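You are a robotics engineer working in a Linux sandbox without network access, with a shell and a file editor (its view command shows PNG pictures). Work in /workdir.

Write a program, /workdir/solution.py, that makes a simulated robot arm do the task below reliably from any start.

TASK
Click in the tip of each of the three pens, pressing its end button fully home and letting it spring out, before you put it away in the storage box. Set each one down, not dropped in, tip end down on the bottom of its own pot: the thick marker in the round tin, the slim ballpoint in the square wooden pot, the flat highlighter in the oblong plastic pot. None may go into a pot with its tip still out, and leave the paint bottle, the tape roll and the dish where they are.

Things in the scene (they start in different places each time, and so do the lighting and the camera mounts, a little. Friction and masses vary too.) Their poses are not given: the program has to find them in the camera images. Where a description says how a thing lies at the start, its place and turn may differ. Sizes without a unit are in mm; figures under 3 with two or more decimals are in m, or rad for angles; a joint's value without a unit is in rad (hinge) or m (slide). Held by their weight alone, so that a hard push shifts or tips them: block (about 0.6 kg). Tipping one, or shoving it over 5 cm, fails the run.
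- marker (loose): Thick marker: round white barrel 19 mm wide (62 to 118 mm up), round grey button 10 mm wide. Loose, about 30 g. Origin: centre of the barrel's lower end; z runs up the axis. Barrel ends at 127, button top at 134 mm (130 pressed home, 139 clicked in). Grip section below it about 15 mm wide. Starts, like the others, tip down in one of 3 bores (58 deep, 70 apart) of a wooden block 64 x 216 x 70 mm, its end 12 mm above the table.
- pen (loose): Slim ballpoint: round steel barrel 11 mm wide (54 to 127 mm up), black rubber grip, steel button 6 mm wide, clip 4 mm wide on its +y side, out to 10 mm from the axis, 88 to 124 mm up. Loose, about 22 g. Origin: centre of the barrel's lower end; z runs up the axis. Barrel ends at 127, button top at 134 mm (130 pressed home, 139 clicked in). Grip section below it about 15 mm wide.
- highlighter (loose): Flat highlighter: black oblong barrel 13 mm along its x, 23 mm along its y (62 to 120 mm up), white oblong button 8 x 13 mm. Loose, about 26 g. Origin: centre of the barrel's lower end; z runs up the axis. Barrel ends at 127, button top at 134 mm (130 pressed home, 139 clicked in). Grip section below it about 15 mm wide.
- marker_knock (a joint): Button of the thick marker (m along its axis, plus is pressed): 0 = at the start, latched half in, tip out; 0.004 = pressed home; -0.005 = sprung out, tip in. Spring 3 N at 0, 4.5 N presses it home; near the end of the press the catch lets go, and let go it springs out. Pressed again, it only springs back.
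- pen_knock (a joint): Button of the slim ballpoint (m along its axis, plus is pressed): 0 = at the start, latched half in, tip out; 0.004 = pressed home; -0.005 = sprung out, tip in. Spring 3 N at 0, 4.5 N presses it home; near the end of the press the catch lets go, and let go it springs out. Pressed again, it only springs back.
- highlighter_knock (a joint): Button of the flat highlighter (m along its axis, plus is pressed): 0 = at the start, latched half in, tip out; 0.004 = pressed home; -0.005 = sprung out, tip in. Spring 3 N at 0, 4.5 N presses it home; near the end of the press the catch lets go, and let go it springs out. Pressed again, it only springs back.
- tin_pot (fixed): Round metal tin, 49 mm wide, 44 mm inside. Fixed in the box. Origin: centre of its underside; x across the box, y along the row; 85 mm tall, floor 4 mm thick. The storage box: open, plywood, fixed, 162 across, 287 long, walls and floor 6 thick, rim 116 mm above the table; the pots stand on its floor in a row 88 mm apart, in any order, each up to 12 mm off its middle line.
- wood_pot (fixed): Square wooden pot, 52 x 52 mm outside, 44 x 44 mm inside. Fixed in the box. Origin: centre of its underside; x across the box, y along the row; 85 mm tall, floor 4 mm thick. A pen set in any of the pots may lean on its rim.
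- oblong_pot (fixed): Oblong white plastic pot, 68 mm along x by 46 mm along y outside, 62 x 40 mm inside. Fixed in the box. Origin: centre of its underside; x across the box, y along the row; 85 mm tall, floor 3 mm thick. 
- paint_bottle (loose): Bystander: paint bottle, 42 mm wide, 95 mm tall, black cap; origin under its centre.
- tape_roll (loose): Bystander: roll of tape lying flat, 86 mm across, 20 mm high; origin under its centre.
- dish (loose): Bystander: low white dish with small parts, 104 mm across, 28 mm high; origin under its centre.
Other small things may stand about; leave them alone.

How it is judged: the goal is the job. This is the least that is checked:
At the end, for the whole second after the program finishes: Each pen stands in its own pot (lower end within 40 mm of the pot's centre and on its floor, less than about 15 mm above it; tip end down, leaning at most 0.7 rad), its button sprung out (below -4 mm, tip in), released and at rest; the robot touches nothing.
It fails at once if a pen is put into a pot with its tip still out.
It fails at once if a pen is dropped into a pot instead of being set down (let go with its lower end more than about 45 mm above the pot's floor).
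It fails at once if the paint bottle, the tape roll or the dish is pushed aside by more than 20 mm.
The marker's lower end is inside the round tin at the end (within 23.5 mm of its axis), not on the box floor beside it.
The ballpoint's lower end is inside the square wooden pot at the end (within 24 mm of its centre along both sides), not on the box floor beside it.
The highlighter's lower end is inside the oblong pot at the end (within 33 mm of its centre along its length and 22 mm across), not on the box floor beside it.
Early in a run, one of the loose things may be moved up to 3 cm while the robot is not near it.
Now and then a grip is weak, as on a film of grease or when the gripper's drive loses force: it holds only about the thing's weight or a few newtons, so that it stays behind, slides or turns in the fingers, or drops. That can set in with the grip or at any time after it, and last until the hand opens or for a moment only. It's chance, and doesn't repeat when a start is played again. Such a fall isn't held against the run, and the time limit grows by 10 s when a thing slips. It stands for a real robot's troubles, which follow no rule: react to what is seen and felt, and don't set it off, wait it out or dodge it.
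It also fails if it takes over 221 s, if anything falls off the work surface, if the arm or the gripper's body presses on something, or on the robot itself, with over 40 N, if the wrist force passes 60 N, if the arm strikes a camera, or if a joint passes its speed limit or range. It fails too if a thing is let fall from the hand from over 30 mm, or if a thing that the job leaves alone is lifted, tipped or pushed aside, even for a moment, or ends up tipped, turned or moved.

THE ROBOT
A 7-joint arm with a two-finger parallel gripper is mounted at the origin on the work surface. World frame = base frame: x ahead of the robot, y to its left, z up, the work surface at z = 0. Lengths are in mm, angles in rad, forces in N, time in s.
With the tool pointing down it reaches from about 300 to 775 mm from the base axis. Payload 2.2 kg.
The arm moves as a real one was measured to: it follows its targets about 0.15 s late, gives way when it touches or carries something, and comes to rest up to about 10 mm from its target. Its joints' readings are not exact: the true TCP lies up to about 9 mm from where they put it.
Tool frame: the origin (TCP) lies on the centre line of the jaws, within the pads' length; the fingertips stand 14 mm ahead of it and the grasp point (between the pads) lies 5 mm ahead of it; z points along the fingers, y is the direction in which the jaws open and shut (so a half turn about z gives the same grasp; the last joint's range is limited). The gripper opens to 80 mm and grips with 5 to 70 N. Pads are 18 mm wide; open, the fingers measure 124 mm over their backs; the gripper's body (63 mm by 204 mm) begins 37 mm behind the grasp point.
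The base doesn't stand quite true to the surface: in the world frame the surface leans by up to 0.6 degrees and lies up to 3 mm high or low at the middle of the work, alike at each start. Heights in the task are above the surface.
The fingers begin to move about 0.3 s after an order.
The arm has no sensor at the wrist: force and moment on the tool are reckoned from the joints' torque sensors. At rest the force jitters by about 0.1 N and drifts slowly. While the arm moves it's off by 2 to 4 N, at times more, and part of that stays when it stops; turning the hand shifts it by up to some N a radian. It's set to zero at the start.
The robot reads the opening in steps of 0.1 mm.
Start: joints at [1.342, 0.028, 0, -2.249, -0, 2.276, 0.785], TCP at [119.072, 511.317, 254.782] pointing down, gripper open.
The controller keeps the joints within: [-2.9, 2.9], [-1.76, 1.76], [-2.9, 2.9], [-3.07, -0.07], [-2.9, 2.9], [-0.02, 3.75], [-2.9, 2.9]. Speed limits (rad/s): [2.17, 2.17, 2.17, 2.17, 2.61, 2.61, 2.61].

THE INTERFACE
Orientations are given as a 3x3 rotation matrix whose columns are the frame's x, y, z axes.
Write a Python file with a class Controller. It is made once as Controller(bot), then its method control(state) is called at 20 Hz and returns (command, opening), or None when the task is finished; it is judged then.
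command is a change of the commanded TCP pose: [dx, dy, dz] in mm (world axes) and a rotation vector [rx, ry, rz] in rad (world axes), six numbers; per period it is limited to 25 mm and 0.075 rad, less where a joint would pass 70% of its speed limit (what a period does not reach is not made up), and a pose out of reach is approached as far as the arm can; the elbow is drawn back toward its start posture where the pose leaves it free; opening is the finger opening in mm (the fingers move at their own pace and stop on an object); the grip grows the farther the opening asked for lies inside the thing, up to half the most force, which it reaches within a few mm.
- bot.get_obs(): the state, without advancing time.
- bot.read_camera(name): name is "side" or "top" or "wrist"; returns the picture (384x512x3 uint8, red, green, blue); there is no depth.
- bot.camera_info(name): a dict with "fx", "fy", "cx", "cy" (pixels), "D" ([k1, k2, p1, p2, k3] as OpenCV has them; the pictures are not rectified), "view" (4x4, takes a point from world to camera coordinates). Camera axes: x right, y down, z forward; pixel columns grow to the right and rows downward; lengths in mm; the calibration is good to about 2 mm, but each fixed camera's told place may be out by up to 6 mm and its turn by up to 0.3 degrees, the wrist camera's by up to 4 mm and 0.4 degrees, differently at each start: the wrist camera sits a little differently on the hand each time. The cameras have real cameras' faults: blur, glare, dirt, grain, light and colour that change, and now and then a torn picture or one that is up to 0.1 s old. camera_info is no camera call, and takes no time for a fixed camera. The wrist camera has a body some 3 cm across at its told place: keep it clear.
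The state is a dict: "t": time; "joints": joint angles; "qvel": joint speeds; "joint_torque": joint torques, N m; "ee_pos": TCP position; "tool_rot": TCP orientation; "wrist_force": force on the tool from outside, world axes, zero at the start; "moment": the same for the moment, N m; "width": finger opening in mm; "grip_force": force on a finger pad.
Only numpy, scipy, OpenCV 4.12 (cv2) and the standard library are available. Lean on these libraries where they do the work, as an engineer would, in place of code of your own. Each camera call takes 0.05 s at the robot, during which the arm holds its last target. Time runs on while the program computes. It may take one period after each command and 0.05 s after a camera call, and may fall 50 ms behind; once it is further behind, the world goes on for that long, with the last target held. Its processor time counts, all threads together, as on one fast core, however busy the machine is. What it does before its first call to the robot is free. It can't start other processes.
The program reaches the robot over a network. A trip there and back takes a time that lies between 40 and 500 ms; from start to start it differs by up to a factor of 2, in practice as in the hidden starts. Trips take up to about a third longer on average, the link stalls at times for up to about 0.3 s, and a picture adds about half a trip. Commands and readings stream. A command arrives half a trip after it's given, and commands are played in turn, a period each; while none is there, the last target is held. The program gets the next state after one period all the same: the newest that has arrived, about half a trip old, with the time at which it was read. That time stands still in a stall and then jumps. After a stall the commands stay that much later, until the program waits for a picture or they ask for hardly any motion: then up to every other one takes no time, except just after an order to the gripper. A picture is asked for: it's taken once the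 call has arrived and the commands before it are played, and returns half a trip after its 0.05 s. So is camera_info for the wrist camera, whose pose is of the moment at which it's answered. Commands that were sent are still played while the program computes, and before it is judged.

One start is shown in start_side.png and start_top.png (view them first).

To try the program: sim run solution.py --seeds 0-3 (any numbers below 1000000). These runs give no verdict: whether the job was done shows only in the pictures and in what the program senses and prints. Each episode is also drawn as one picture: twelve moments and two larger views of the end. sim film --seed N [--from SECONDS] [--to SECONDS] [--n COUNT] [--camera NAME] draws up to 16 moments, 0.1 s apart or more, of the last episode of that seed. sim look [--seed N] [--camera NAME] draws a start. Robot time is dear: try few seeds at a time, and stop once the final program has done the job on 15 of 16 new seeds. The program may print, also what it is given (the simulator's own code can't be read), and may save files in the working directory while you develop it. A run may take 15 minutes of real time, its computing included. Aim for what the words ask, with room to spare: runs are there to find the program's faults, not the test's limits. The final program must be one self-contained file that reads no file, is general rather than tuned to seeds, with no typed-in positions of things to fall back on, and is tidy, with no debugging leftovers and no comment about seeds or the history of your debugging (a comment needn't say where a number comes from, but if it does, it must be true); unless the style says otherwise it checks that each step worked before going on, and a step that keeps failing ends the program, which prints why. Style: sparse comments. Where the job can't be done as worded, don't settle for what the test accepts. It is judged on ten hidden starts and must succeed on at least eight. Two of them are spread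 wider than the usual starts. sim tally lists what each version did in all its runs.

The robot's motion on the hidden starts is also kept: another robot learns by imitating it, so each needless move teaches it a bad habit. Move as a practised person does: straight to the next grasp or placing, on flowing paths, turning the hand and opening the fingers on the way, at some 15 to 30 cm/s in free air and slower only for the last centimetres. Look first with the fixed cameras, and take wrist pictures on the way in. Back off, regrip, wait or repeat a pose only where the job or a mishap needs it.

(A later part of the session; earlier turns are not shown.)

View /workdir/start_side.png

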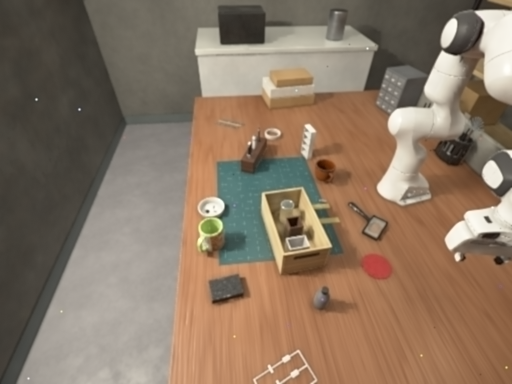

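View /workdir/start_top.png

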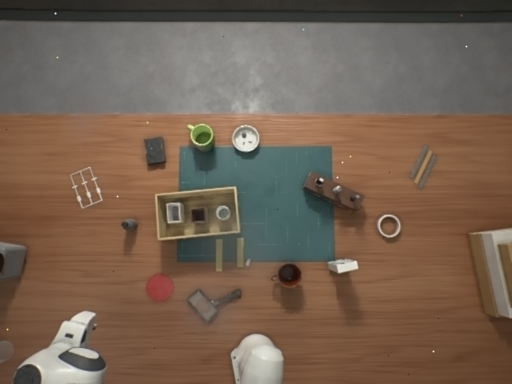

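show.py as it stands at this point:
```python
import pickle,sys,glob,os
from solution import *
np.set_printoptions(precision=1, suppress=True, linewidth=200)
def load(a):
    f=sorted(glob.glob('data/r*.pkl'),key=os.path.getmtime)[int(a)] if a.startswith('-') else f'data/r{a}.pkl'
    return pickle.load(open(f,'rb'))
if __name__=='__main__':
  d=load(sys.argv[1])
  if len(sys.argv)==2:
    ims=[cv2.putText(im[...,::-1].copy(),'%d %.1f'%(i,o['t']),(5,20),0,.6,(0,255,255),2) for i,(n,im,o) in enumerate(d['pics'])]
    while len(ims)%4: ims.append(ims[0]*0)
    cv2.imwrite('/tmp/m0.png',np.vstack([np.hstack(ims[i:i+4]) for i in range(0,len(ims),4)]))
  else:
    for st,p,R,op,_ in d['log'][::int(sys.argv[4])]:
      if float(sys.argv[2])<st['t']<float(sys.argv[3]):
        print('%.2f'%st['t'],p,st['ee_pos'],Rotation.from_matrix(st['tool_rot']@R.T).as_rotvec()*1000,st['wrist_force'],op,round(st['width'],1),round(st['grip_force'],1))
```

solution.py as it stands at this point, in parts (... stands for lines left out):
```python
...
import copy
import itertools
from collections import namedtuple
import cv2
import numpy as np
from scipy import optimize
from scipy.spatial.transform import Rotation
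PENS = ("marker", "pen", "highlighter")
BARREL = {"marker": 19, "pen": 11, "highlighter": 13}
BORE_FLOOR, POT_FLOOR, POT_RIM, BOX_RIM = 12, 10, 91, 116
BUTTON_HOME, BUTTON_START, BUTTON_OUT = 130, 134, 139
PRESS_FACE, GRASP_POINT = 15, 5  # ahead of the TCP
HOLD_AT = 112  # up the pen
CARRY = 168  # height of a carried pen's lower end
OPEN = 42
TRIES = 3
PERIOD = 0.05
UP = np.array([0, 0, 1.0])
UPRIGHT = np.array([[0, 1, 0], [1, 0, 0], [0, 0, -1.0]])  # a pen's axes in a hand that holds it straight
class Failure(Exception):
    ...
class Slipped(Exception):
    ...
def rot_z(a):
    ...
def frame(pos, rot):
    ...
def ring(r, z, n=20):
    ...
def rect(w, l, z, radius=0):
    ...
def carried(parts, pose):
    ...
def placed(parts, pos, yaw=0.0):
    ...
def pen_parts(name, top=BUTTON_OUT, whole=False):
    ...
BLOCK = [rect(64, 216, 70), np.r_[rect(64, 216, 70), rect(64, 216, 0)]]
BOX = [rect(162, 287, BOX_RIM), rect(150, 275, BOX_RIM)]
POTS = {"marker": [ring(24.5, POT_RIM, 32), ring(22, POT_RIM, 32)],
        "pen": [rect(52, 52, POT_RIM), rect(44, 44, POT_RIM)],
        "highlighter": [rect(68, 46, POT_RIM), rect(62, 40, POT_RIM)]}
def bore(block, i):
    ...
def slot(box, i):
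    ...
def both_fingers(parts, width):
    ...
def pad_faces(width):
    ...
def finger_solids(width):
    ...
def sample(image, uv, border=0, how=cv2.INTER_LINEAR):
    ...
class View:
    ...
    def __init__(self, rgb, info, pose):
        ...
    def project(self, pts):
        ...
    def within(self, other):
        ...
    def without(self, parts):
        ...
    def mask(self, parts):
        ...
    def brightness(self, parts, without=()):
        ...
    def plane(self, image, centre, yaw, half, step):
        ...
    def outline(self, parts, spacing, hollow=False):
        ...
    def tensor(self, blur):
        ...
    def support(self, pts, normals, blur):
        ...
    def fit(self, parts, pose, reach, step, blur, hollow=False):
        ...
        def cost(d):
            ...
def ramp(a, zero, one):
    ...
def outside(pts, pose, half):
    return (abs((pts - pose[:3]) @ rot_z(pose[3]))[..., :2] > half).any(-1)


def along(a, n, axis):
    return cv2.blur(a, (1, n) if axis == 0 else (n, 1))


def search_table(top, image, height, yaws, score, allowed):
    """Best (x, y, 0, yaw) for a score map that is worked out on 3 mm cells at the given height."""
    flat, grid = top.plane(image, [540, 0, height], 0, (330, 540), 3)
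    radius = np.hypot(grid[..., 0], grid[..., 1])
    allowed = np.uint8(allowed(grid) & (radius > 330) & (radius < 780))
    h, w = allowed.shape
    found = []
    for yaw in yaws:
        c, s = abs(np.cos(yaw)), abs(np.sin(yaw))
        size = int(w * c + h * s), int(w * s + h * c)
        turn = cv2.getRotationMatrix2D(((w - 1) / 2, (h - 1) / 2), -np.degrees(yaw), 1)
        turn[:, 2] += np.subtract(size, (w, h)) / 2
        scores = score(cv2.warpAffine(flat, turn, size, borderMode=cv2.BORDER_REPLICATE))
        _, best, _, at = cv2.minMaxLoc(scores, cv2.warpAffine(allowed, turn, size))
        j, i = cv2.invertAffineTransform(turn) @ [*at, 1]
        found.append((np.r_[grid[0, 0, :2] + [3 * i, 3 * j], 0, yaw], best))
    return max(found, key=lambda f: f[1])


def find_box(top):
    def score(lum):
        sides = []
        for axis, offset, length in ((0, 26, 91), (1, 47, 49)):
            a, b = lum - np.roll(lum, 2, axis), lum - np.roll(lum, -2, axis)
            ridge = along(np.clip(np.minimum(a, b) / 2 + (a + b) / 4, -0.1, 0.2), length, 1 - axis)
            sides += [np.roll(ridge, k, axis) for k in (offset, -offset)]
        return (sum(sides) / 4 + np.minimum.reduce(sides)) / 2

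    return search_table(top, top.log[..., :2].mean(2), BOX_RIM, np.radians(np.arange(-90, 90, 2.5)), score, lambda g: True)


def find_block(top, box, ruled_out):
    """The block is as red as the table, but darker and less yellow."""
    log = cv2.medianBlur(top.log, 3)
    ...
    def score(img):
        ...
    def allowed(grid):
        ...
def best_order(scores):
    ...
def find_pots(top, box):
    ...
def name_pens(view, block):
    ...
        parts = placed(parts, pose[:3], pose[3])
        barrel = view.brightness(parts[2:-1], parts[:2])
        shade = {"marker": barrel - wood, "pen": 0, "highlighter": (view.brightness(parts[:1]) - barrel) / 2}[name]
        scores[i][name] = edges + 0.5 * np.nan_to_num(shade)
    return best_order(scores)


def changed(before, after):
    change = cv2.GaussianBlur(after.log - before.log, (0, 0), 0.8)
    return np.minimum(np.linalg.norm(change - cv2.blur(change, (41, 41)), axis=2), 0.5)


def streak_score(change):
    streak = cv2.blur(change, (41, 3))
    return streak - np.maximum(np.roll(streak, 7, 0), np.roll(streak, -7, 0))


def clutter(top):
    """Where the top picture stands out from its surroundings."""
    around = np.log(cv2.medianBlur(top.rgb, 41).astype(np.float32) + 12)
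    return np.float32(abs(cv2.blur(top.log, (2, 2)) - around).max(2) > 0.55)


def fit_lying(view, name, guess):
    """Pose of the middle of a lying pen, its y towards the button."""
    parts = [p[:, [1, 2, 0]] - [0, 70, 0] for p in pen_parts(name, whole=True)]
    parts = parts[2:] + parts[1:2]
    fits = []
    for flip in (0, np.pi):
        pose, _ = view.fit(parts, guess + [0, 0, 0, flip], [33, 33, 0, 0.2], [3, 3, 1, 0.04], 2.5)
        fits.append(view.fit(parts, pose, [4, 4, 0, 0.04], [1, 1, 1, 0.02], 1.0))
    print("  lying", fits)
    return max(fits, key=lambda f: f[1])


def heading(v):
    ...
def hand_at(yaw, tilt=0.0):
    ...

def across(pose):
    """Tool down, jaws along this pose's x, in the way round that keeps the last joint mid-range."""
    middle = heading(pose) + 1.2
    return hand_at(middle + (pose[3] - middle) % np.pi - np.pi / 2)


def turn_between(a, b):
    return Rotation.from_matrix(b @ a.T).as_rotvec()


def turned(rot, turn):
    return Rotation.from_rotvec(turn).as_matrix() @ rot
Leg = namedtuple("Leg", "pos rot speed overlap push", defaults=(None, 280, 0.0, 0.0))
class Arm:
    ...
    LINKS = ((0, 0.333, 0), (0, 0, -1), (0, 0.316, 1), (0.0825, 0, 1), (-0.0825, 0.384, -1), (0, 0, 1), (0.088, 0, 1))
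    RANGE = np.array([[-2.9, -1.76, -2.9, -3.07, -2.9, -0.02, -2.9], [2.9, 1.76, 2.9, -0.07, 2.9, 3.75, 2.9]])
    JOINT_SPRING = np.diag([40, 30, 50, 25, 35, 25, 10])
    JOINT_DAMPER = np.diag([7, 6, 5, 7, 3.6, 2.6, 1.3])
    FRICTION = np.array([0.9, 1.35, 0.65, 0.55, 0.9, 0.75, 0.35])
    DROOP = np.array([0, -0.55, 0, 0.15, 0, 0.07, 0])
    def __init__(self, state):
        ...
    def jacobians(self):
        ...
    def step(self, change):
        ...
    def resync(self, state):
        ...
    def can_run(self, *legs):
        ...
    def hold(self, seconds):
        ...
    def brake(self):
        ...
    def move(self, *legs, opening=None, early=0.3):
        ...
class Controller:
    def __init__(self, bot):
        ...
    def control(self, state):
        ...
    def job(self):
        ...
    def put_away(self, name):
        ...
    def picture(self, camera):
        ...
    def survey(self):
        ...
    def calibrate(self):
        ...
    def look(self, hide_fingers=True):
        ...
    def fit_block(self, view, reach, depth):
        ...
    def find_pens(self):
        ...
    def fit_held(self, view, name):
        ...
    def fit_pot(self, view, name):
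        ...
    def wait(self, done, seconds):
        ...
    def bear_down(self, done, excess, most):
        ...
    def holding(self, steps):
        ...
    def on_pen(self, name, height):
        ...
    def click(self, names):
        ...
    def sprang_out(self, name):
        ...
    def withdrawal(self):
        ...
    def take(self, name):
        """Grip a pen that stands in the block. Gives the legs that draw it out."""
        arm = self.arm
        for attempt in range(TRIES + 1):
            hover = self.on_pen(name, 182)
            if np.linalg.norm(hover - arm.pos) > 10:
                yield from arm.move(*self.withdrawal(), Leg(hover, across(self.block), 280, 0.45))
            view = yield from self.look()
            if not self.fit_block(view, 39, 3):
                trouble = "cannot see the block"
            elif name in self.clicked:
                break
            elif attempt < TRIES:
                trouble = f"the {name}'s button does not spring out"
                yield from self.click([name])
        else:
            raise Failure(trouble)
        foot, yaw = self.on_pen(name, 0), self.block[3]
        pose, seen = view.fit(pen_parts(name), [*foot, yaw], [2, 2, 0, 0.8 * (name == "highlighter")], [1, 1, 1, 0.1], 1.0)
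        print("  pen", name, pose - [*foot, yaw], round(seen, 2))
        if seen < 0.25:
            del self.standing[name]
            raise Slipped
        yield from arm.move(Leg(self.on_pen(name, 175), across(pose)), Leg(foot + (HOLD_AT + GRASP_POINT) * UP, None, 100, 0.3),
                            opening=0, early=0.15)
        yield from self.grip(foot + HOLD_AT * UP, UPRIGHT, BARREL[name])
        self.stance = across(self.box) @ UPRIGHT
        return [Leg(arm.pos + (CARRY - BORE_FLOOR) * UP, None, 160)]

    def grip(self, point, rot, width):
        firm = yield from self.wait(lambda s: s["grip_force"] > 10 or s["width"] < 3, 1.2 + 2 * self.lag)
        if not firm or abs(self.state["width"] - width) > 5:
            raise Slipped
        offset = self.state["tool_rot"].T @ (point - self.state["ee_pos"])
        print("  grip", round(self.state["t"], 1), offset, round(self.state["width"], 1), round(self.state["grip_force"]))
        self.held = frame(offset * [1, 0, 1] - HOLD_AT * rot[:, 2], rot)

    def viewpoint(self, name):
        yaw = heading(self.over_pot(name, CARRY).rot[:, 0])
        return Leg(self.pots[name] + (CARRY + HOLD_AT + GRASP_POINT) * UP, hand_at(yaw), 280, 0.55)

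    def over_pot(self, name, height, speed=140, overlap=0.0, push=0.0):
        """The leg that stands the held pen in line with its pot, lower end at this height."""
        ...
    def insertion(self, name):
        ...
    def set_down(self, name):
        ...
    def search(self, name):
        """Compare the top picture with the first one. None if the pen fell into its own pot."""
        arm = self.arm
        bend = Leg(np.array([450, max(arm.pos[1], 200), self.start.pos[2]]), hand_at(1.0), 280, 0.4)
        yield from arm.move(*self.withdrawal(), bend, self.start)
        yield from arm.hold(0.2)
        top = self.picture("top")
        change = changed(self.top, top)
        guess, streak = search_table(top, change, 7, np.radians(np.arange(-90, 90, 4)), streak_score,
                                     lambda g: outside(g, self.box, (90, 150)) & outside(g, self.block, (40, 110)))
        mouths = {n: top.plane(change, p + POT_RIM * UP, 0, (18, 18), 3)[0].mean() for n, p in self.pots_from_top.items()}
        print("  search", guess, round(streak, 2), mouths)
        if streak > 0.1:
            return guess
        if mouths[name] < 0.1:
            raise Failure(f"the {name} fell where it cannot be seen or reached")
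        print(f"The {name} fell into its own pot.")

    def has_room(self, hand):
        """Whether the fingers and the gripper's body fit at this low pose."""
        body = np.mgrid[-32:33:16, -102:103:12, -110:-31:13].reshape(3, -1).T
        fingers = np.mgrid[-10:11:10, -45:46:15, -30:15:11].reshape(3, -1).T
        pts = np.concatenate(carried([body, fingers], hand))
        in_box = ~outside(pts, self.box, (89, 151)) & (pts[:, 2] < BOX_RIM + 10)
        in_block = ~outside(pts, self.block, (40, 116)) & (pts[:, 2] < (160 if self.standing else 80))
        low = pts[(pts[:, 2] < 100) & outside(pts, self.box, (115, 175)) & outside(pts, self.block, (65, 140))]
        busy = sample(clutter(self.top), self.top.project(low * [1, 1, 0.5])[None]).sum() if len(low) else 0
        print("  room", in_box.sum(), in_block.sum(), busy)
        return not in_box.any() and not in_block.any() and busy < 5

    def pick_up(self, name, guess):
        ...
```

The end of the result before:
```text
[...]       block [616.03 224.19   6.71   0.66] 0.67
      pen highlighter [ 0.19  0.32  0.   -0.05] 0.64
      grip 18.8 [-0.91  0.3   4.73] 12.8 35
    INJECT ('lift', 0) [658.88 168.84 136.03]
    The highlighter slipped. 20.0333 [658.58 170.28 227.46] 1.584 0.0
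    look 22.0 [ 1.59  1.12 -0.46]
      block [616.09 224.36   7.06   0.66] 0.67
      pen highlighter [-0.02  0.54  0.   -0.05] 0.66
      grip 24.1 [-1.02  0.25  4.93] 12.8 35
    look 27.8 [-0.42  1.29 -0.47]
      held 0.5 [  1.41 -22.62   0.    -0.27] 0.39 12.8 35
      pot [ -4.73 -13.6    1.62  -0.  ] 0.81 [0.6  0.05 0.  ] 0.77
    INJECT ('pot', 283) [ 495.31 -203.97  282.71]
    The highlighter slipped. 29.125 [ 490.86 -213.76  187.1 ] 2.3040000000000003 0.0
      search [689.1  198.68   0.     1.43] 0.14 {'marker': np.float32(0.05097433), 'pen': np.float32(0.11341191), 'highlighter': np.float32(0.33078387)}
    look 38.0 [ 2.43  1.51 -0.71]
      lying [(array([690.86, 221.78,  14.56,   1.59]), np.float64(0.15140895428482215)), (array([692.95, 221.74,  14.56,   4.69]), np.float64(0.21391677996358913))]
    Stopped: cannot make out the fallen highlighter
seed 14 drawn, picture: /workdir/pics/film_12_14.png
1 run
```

```bash
cd /workdir; cat > t14.py <<'E'
from show import *
d=load(sys.argv[1]); i=d['info']['top']; T=[View(im,i,np.linalg.inv(i['view'])) for n,im,_ in d['pics'] if n=='top']
z=lambda a:cv2.resize(a[110:310,110:400],None,fx=3,fy=3,interpolation=cv2.INTER_CUBIC)
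rows=[np.hstack([z(t.rgb[...,::-1]),z(cv2.cvtColor(np.uint8(255*(changed(T[0],t)*2 if k else clutter(t))),8))]) for k,t in enumerate(T)]
cv2.imwrite('/tmp/m1.png',np.vstack(rows))
E
python3 t14.py -1
```

View /tmp/m1.png

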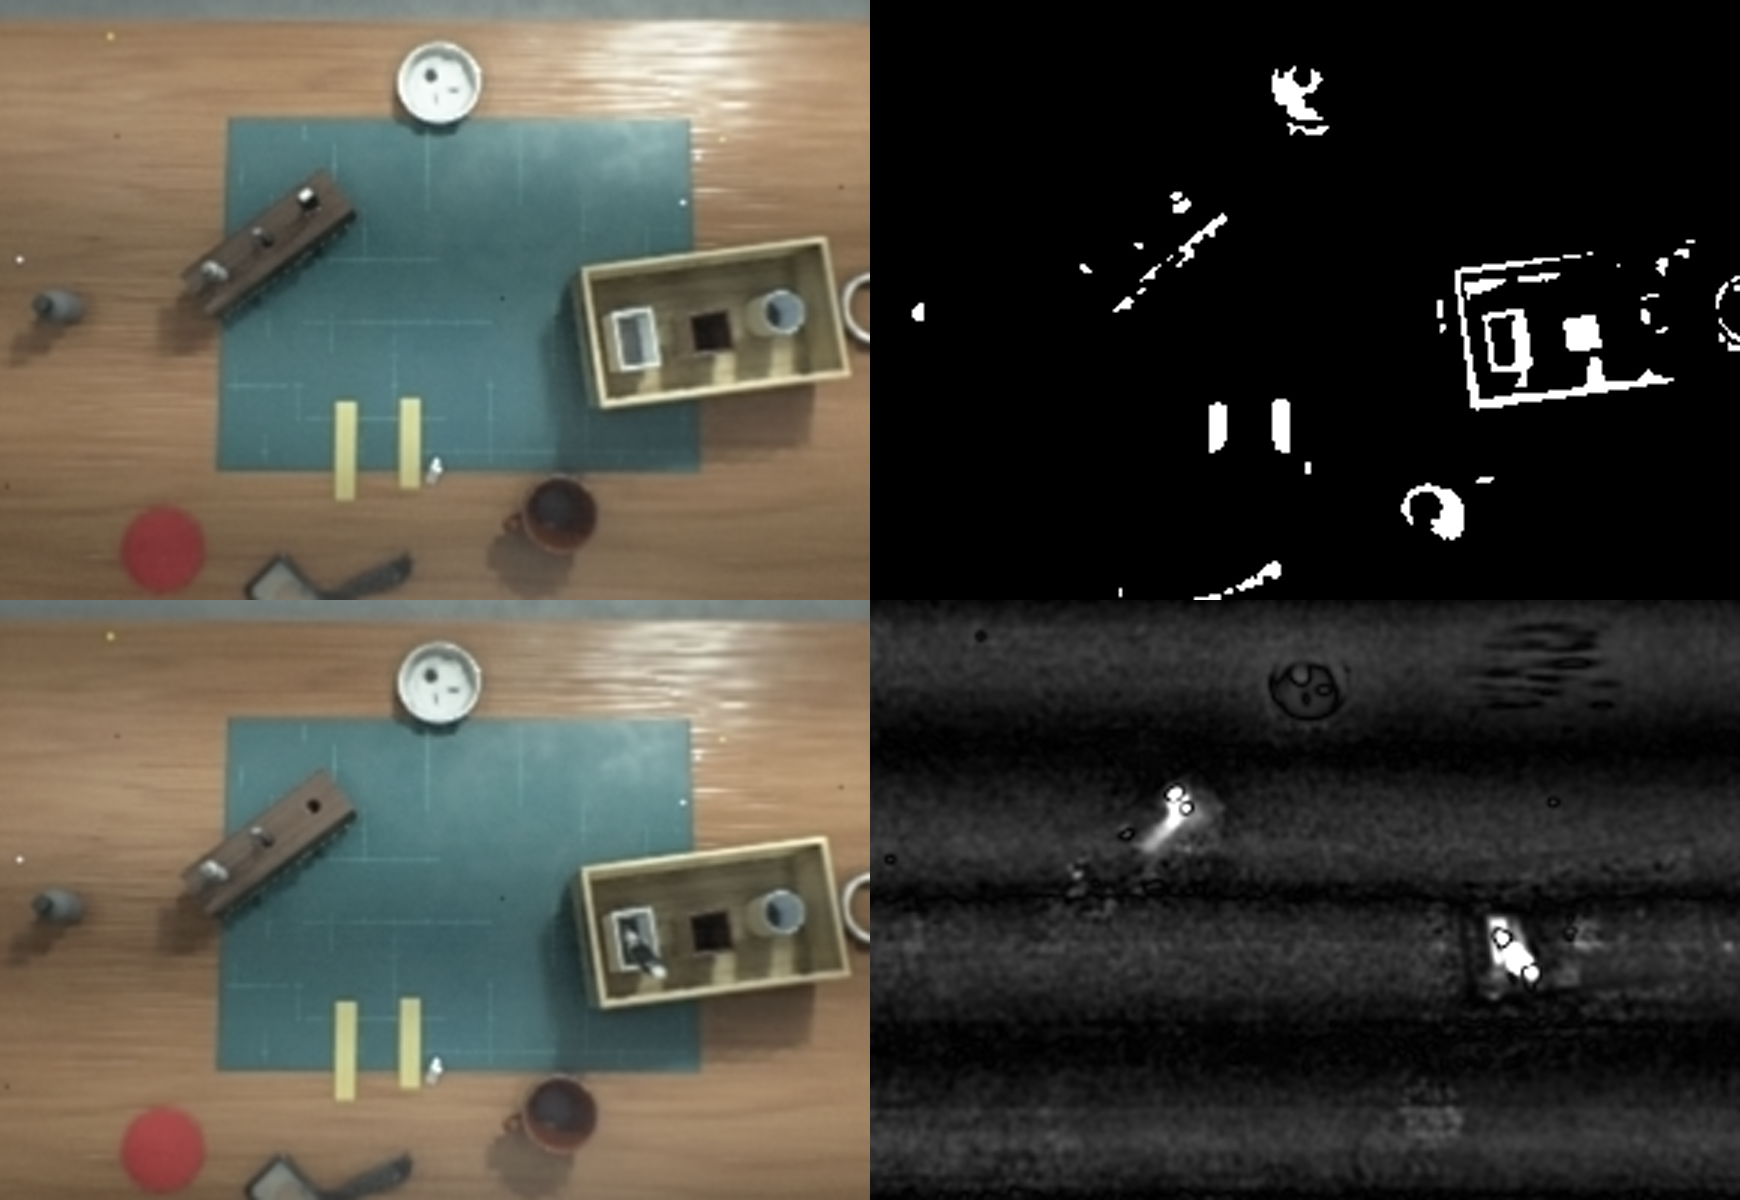

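```bash
cd /workdir; python3 - <<'E'
s=open('solution.py').read()
def rep(a,b):
    global s
    assert s.count(a)==1,a
    s=s.replace(a,b)
def between(a,b,new):
    global s
    i=s.index(a); j=s.index(b,i); s=s[:i]+new+s[j:]
between('def changed','def fit_lying','''def changed(before, after):
    change = after.log - before.log
    change = cv2.GaussianBlur(change - np.median(change, 1, keepdims=True), (0, 0), 0.8)  # flicker runs along rows
    return np.minimum(np.linalg.norm(change - cv2.blur(change, (41, 41)), axis=2), 0.5)


def streak_score(change):
    third = cv2.blur(change, (13, 3))
    third = third - np.minimum(np.roll(third, 7, 0), np.roll(third, -7, 0))
    thirds = [np.roll(third, k, 1) for k in (-14, 0, 14)]
    return (np.minimum.reduce(thirds) * 3 + sum(thirds) / 3) / 4


def clutter(top):
    """Where the top picture stands out from its surroundings."""
    around = np.log(cv2.medianBlur(top.rgb, 61).astype(np.float32) + 12)
    return np.float32(abs(cv2.blur(top.log, (2, 2)) - around).max(2) > 0.45)


''')
between('        guess, streak = search_table','    def has_room','''        mouth = top.plane(change, self.pots_from_top[name] + POT_RIM * UP, 0, (18, 18), 3)[0]
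        known = (placed([np.r_[rect(70, 220, 70), rect(30, 170, 155)]], self.block[:3], self.block[3])
                 + placed([np.r_[rect(162, 287, 0), rect(162, 287, 155)]], self.box[:3], self.box[3]))
        guess, streak = search_table(top, change * (1 - top.mask(known)), 7, np.radians(np.arange(-90, 90, 4)), streak_score)
        print("  search", guess, round(streak, 2), np.percentile(mouth, 85))
        if np.percentile(mouth, 85) > 0.25:
            print(f"The {name} fell into its own pot.")
            return None
        if streak < 0.1:
            raise Failure(f"the {name} fell where it cannot be seen or reached")
        return guess

''')
rep("score, allowed):","score, allowed=lambda grid: True):")
rep(", score, lambda g: True)",", score)")
open('solution.py','w').write(s)
E
. ./mk.sh; mk "{1:('away',70),3:('pot',283),4:('away',230)}"; sim run dev.py --seeds 14; python3 t14.py -1; python3 show.py -1
```

View /tmp/m1.png

```text
seed 14: ran (31.98 s, 1.08 s of it while the program computed)
  peaks (forces smoothed over 0.04 s; joint_speed as a share of its limit): {'wrist_N': 7.92, 'joint_speed': 0.42}
  printed:
    data/r112489107.pkl
    survey [ 516.03 -289.1     0.      0.13] 0.2 ['marker', 'pen', 'highlighter'] 0.66
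    calibrate [-2.69  0.37 -2.29  0.  ] 0.62 lag 0.56
    block [611.1  237.94   0.     0.59] 1.06
    look 5.2 [ 2.37  1.03 -1.08]
      block [617.05 222.     8.7    0.65] 0.7
    ('highlighter', 'pen', 'marker') 0.54
      block [616.66 222.25   7.66   0.66] 0.68
      click marker [-1.05 -0.58 -1.48] max 3.1 1.8:1.6 3.2:1.5 4.9:1.3 6.2:1.1 8.9:0.0 10.1:0.0 11.9:0.0
      click pen [-1.62 -0.38 -2.49] max 3.6 2.3:1.6 3.9:1.5 6.1:1.1 8.5:1.0 11.3:0.0
      click highlighter [-1.88 -0.23 -2.51] max 4.0 1.5:1.7 2.5:1.6 3.9:1.5 8.0:1.0 10.4:0.0
    look 17.0 [-1.12  0.6   1.91]
      block [616.08 224.09   6.9    0.66] 0.66
      pen highlighter [ 0.03  0.54  0.   -0.06] 0.64
      grip 19.2 [-1.06  0.31  4.84] 12.8 35
    INJECT ('away', 70) [629.02 100.6  290.32]
    The highlighter slipped. 21.7667 [545.37 -87.61 286.82] 1.8719999999999999 0.0
      search [552.84 -67.26   0.    -0.31] 0.35 0.013678255
    look 30.4 [ 1.94  0.69 -1.38]
      lying [(array([569.11, -68.89,  14.4 ,  -0.31]), np.float64(0.4482717589663775)), (array([567.95, -79.07,  14.4 ,   2.84]), np.float64(0.6242909857037652))]
      room 409 0 0.0
    Stopped: the highlighter lies where the hand cannot get at it
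seed 14 drawn, picture: /workdir/pics/film_13_14.png
1 run
```

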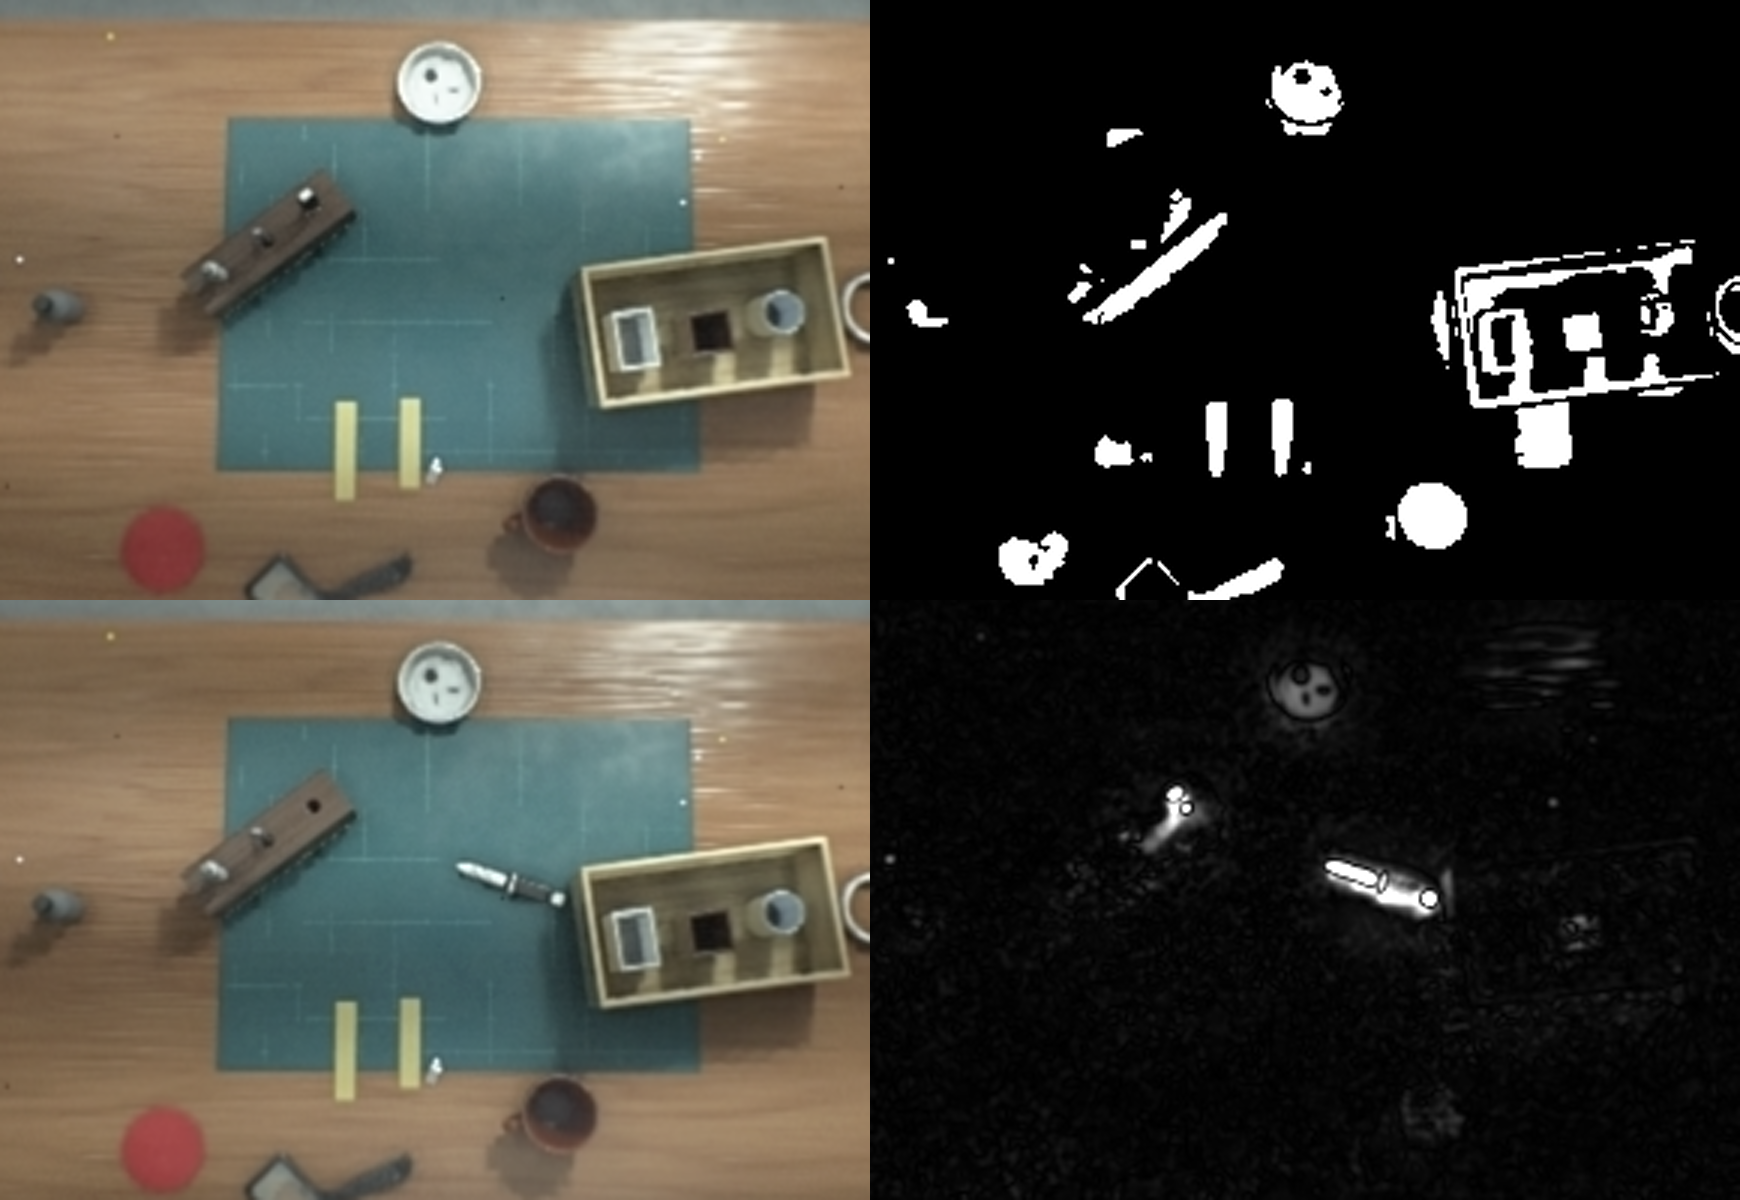

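```bash
cd /workdir; python3 - <<'E'
s=open('solution.py').read()
def rep(a,b):
    global s
    assert s.count(a)==1,a
    s=s.replace(a,b)
rep('''def turn_between(a, b):''','''def low_grip(lying, height, tilt, flip):
    """Hand pose with the fingertips on the table, astride a lying pen at this height up it."""
    point = lying[:3] + rot_z(lying[3]) @ [0, height - PEN_MIDDLE, 9 * (np.cos(tilt) + abs(np.sin(tilt))) - LYING_AXIS]
    rot = hand_at(lying[3] - np.pi / 2 + flip, tilt)
    return frame(point - GRASP_POINT * rot[:, 2], rot)


def lying_frame(lying):
    rot = rot_z(lying[3])[:, [2, 0, 1]]
    return frame(lying[:3] - PEN_MIDDLE * rot[:, 2], rot)


def level_over(pos, height=215):
    return Leg(np.r_[pos[:2], height], hand_at(heading(pos) + 0.8), 280, 0.3)


def descent(hand):
    tcp = hand[:3, 3]
    return [Leg(tcp + 190 * UP, hand[:3, :3]), Leg(tcp + 20 * UP, None, 160, 0.2), Leg(tcp + 3 * UP, None, 40, 0.3)]


def turn_between(a, b):''')
rep("- [0, 70, 0] for p","- [0, PEN_MIDDLE, 0] for p")
rep("OPEN = 42\n","PEN_MIDDLE, LYING_AXIS = 70, 7.5\nOPEN = 42\n")
rep('''        yield from self.grip(foot + HOLD_AT * UP, UPRIGHT, BARREL[name])
''','''        yield from self.grip(BARREL[name] - 3, BARREL[name] + 5)
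        offset = self.state["tool_rot"].T @ (foot + HOLD_AT * UP - self.state["ee_pos"])
        print("  grip", round(self.state["t"], 1), offset, round(self.state["width"], 1), round(self.state["grip_force"]))
        self.held = frame(offset * [1, 0, 1] + HOLD_AT * UP, UPRIGHT)
''')
i=s.index('    def grip(self'); j=s.index('    def viewpoint')
s=s[:i]+'''    def grip(self, least, most):
        firm = yield from self.wait(lambda s: s["grip_force"] > 10 or s["width"] < 3, 1.2 + 2 * self.lag)
        if not (firm and least < self.state["width"] < most):
            raise Slipped

'''+s[j:]
rep('''        change = changed(self.top, top)
''','''        change, self.clutter = changed(self.top, top), clutter(self.top)
''')
s=s[:s.index('    def has_room')]+'''    def has_room(self, hand, pen=()):
        """Whether the gripper's body, the fingers and any pen fit at this low pose."""
        body = np.mgrid[-32:33:16, -102:103:12, -110:-31:13].reshape(3, -1).T
        fingers = np.mgrid[-10:11:10, -45:46:15, -30:15:11].reshape(3, -1).T
        camera = self.mount[:3, 3] + np.mgrid[-20:21:20, -20:21:20, -20:21:20].reshape(3, -1).T
        pts = np.concatenate([*carried([body, fingers, camera], hand), *pen])
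        in_box = ~outside(pts, self.box, (89, 151)) & (pts[:, 2] < BOX_RIM + 10)
        in_block = ~outside(pts, self.block, (40, 116)) & (pts[:, 2] < (160 if self.standing else 80))
        elsewhere = (pts[:, 2] < 100) & outside(pts, self.box, (105, 167)) & outside(pts, self.block, (56, 132))
        cluttered = sample(self.clutter, self.top.project(pts * [1, 1, 0.5])[None])[0] * elsewhere
        return not in_box.any() and not in_block.any() and cluttered.sum() < 5

    def can_get(self, hand, pen=()):
        return self.has_room(hand, pen) and self.arm.can_run(level_over(hand[:3, 3]), *descent(hand))

    def touch_table(self, hand):
        yield from self.arm.move(*descent(hand))
        yield from self.arm.hold(self.lag)
        rest = self.state["wrist_force"][2]
        yield from self.bear_down(lambda s: s["wrist_force"][2] > rest + 3, 3, 14)

    def pinch(self, hand):
        yield from self.touch_table(hand)
        yield from self.arm.move(Leg(self.arm.pos + UP), opening=0)
        yield from self.grip(8, 27)
        return [Leg(self.arm.pos + 230 * UP, None, 160), level_over(self.arm.pos, 285)]

    def make_room(self, name, lying):
        """Move a fallen pen to the nearest place where the tilted hand can take it."""
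        grips = itertools.product((70, 45, 95, 25), (0, 0.4, -0.4), (0, np.pi))
        grip = next((g for g in grips if self.can_get(low_grip(lying, *g))), None)
        places = [np.array([x, y, lying[2], yaw]) for x in range(440, 661, 40) for y in range(-320, 321, 40)
                  for yaw in np.arange(8) * np.pi / 4]
        places.sort(key=lambda p: np.linalg.norm((p - lying)[:2]) - 40 * np.cos(p[3] - lying[3]))
        margins = [[x, y, 0, 0] for x, y in ((20, 20), (20, -20), (-20, 20), (-20, -20))]
        place = grip and next((p for p in places
                               if all(self.has_room(low_grip(p + m, *ASLANT)) for m in margins)
                               and self.can_get(low_grip(p, *grip), carried(pen_parts(name, whole=True), lying_frame(p)))
                               and self.can_get(low_grip(p, *ASLANT))), None)
        print("  make room", grip, place)
        if place is None:
            raise Failure(f"the {name} lies where the hand cannot get at it")
        lift = yield from self.pinch(low_grip(lying, *grip))
        yield from self.holding(self.arm.move(lift[0], level_over(place, 240)))
        yield from self.holding(self.touch_table(low_grip(place, *grip)))
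        self.arm.opening = OPEN
        yield from self.wait(lambda s: s["width"] > OPEN - 8, 3)
        yield from self.arm.move(Leg(self.arm.pos + 190 * UP, None, 200))
        return place

    def pick_up(self, name, guess):
        """Grip a lying pen with the hand tilted, so that the opposite tilt stands it up."""
        for _ in range(TRIES):
            yield from self.arm.move(level_over(guess))
            lying, seen = fit_lying((yield from self.look()), name, [*guess[:2], self.block[2] + LYING_AXIS, guess[3]])
            if seen < 0.3:
                continue
            hand = low_grip(lying, *ASLANT)
            if self.can_get(hand):
                break
            guess = yield from self.make_room(name, lying)
        else:
            raise Failure(f"cannot pick up the fallen {name}")
        self.held = np.linalg.inv(hand) @ lying_frame(lying)
        for yaw in self.box[3] + np.array([np.pi, 0, 2.6, -2.6, 0.5, -0.5]):
            self.stance = hand_at(yaw, 0.14 - np.pi / 4) @ self.held[:3, :3]
            if self.arm.can_run(self.viewpoint(name), *self.insertion(name)):
                return (yield from self.pinch(hand))
        raise Failure(f"cannot reach the pot with the {name} held aslant")
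'''
rep("guess + [0, 0, 0, flip]","np.add(guess, [0, 0, 0, flip])")
rep("TRIES = 3\n","ASLANT = HOLD_AT, np.pi / 4, 0  # how a lying pen is gripped to be stood up\nTRIES = 3\n")
open('solution.py','w').write(s)
E
. ./mk.sh; mk "{1:('away',70),2:('pot',283),3:('away',40)}"; sim run dev.py --seeds 14
```

```text
seed 14: ran (81.95 s, 1.83 s of it while the program computed)
  peaks (forces smoothed over 0.04 s; joint_speed as a share of its limit): {'wrist_N': 16.12, 'joint_speed': 0.65}
  printed:
    data/r106880109.pkl
    survey [ 516.03 -289.1     0.      0.13] 0.2 ['marker', 'pen', 'highlighter'] 0.66
    calibrate [-2.69  0.37 -2.29  0.  ] 0.62 lag 0.56
    block [611.1  237.94   0.     0.59] 1.06
    look 5.2 [ 2.37  1.04 -1.05]
      block [617.09 222.02   8.76   0.66] 0.69
    ('highlighter', 'pen', 'marker') 0.52
      block [616.59 222.33   7.53   0.66] 0.68
      click marker [-1.04 -0.57 -1.32] max 3.1 2.7:1.5 4.6:1.3 6.6:1.1 8.0:1.0 10.7:0.0 12.0:0.0
      click pen [-0.94 -0.07 -1.34] max 3.6 1.2:1.7 2.6:1.5 4.3:1.3 6.3:1.1 8.4:0.9 10.5:0.0 12.2:0.0
      click highlighter [-1.57 -0.09 -2.35] max 4.0 1.6:1.7 3.2:1.5 5.1:1.3 6.3:1.2 11.1:0.0
    look 16.5 [-1.12  0.6   1.94]
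      block [615.88 224.28   7.06   0.66] 0.67
      pen highlighter [ 0.06  0.53  0.   -0.06] 0.64
      grip 18.6 [-1.09  0.25  4.7 ] 12.8 35
    INJECT ('away', 70) [628.84 100.75 290.45]
    The highlighter slipped. 21.2083 [543.5  -91.73 286.77] 1.296 0.0
      search [529.79 -35.68   0.    -0.52] 0.34 0.012321121
    look 29.6 [ 1.86  0.87 -1.04]
      lying [(array([540.65, -51.66,  14.56,  -0.52]), np.float64(0.3863598698140454)), (array([537.72, -62.15,  14.56,   2.62]), np.float64(0.628060784703531))]
      make room (70, 0, 0) [560.    40.    14.56   3.14]
    look 47.1 [-1.11  1.52  0.31]
      lying [(array([560.01,  37.36,  14.56,   3.15]), np.float64(0.5946656125942248)), (array([557.86,  48.1 ,  14.56,   6.26]), np.float64(0.39176170650937897))]
    look 59.2 [-3.78  0.57 -0.26]
      held 0.1 [-0.31  4.02  0.   -0.29] 0.23 21.3 35
      pot [ -4.76 -12.94   1.8   -0.  ] 0.72 [1.15 0.04 0.  ] 0.62
      seat 62.2 [ 4.78 -3.45  3.8 ] True 3.6 6.09933676687114
    look 67.1 [ 0.22  2.02 -1.43]
      block [616.64 224.07   5.92   0.65] 0.65
      pen pen [-0.46  0.67  0.    0.  ] 0.57
      grip 69.2 [-1.57 -0.26  3.54] 10.1 35
    look 73.2 [ 1.36  1.91 -1.22]
      held 0.45 [  2.99 -18.57   0.    -0.08] 0.36 10.5 15
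      pot [-1.26 -0.65 -0.65  0.  ] 0.71 [-0.62  0.1   0.  ] 0.53
    INJECT ('pot', 283) [ 500.49 -303.2   280.55]
    The pen slipped. 74.6917 [ 498.21 -299.99  173.6 ] 1.584 0.0
      search [ 425.68 -379.62    0.      0.17] 0.04 0.17859387
    Stopped: the pen fell where it cannot be seen or reached
seed 14 drawn, picture: /workdir/pics/film_14_14.png
1 run
```

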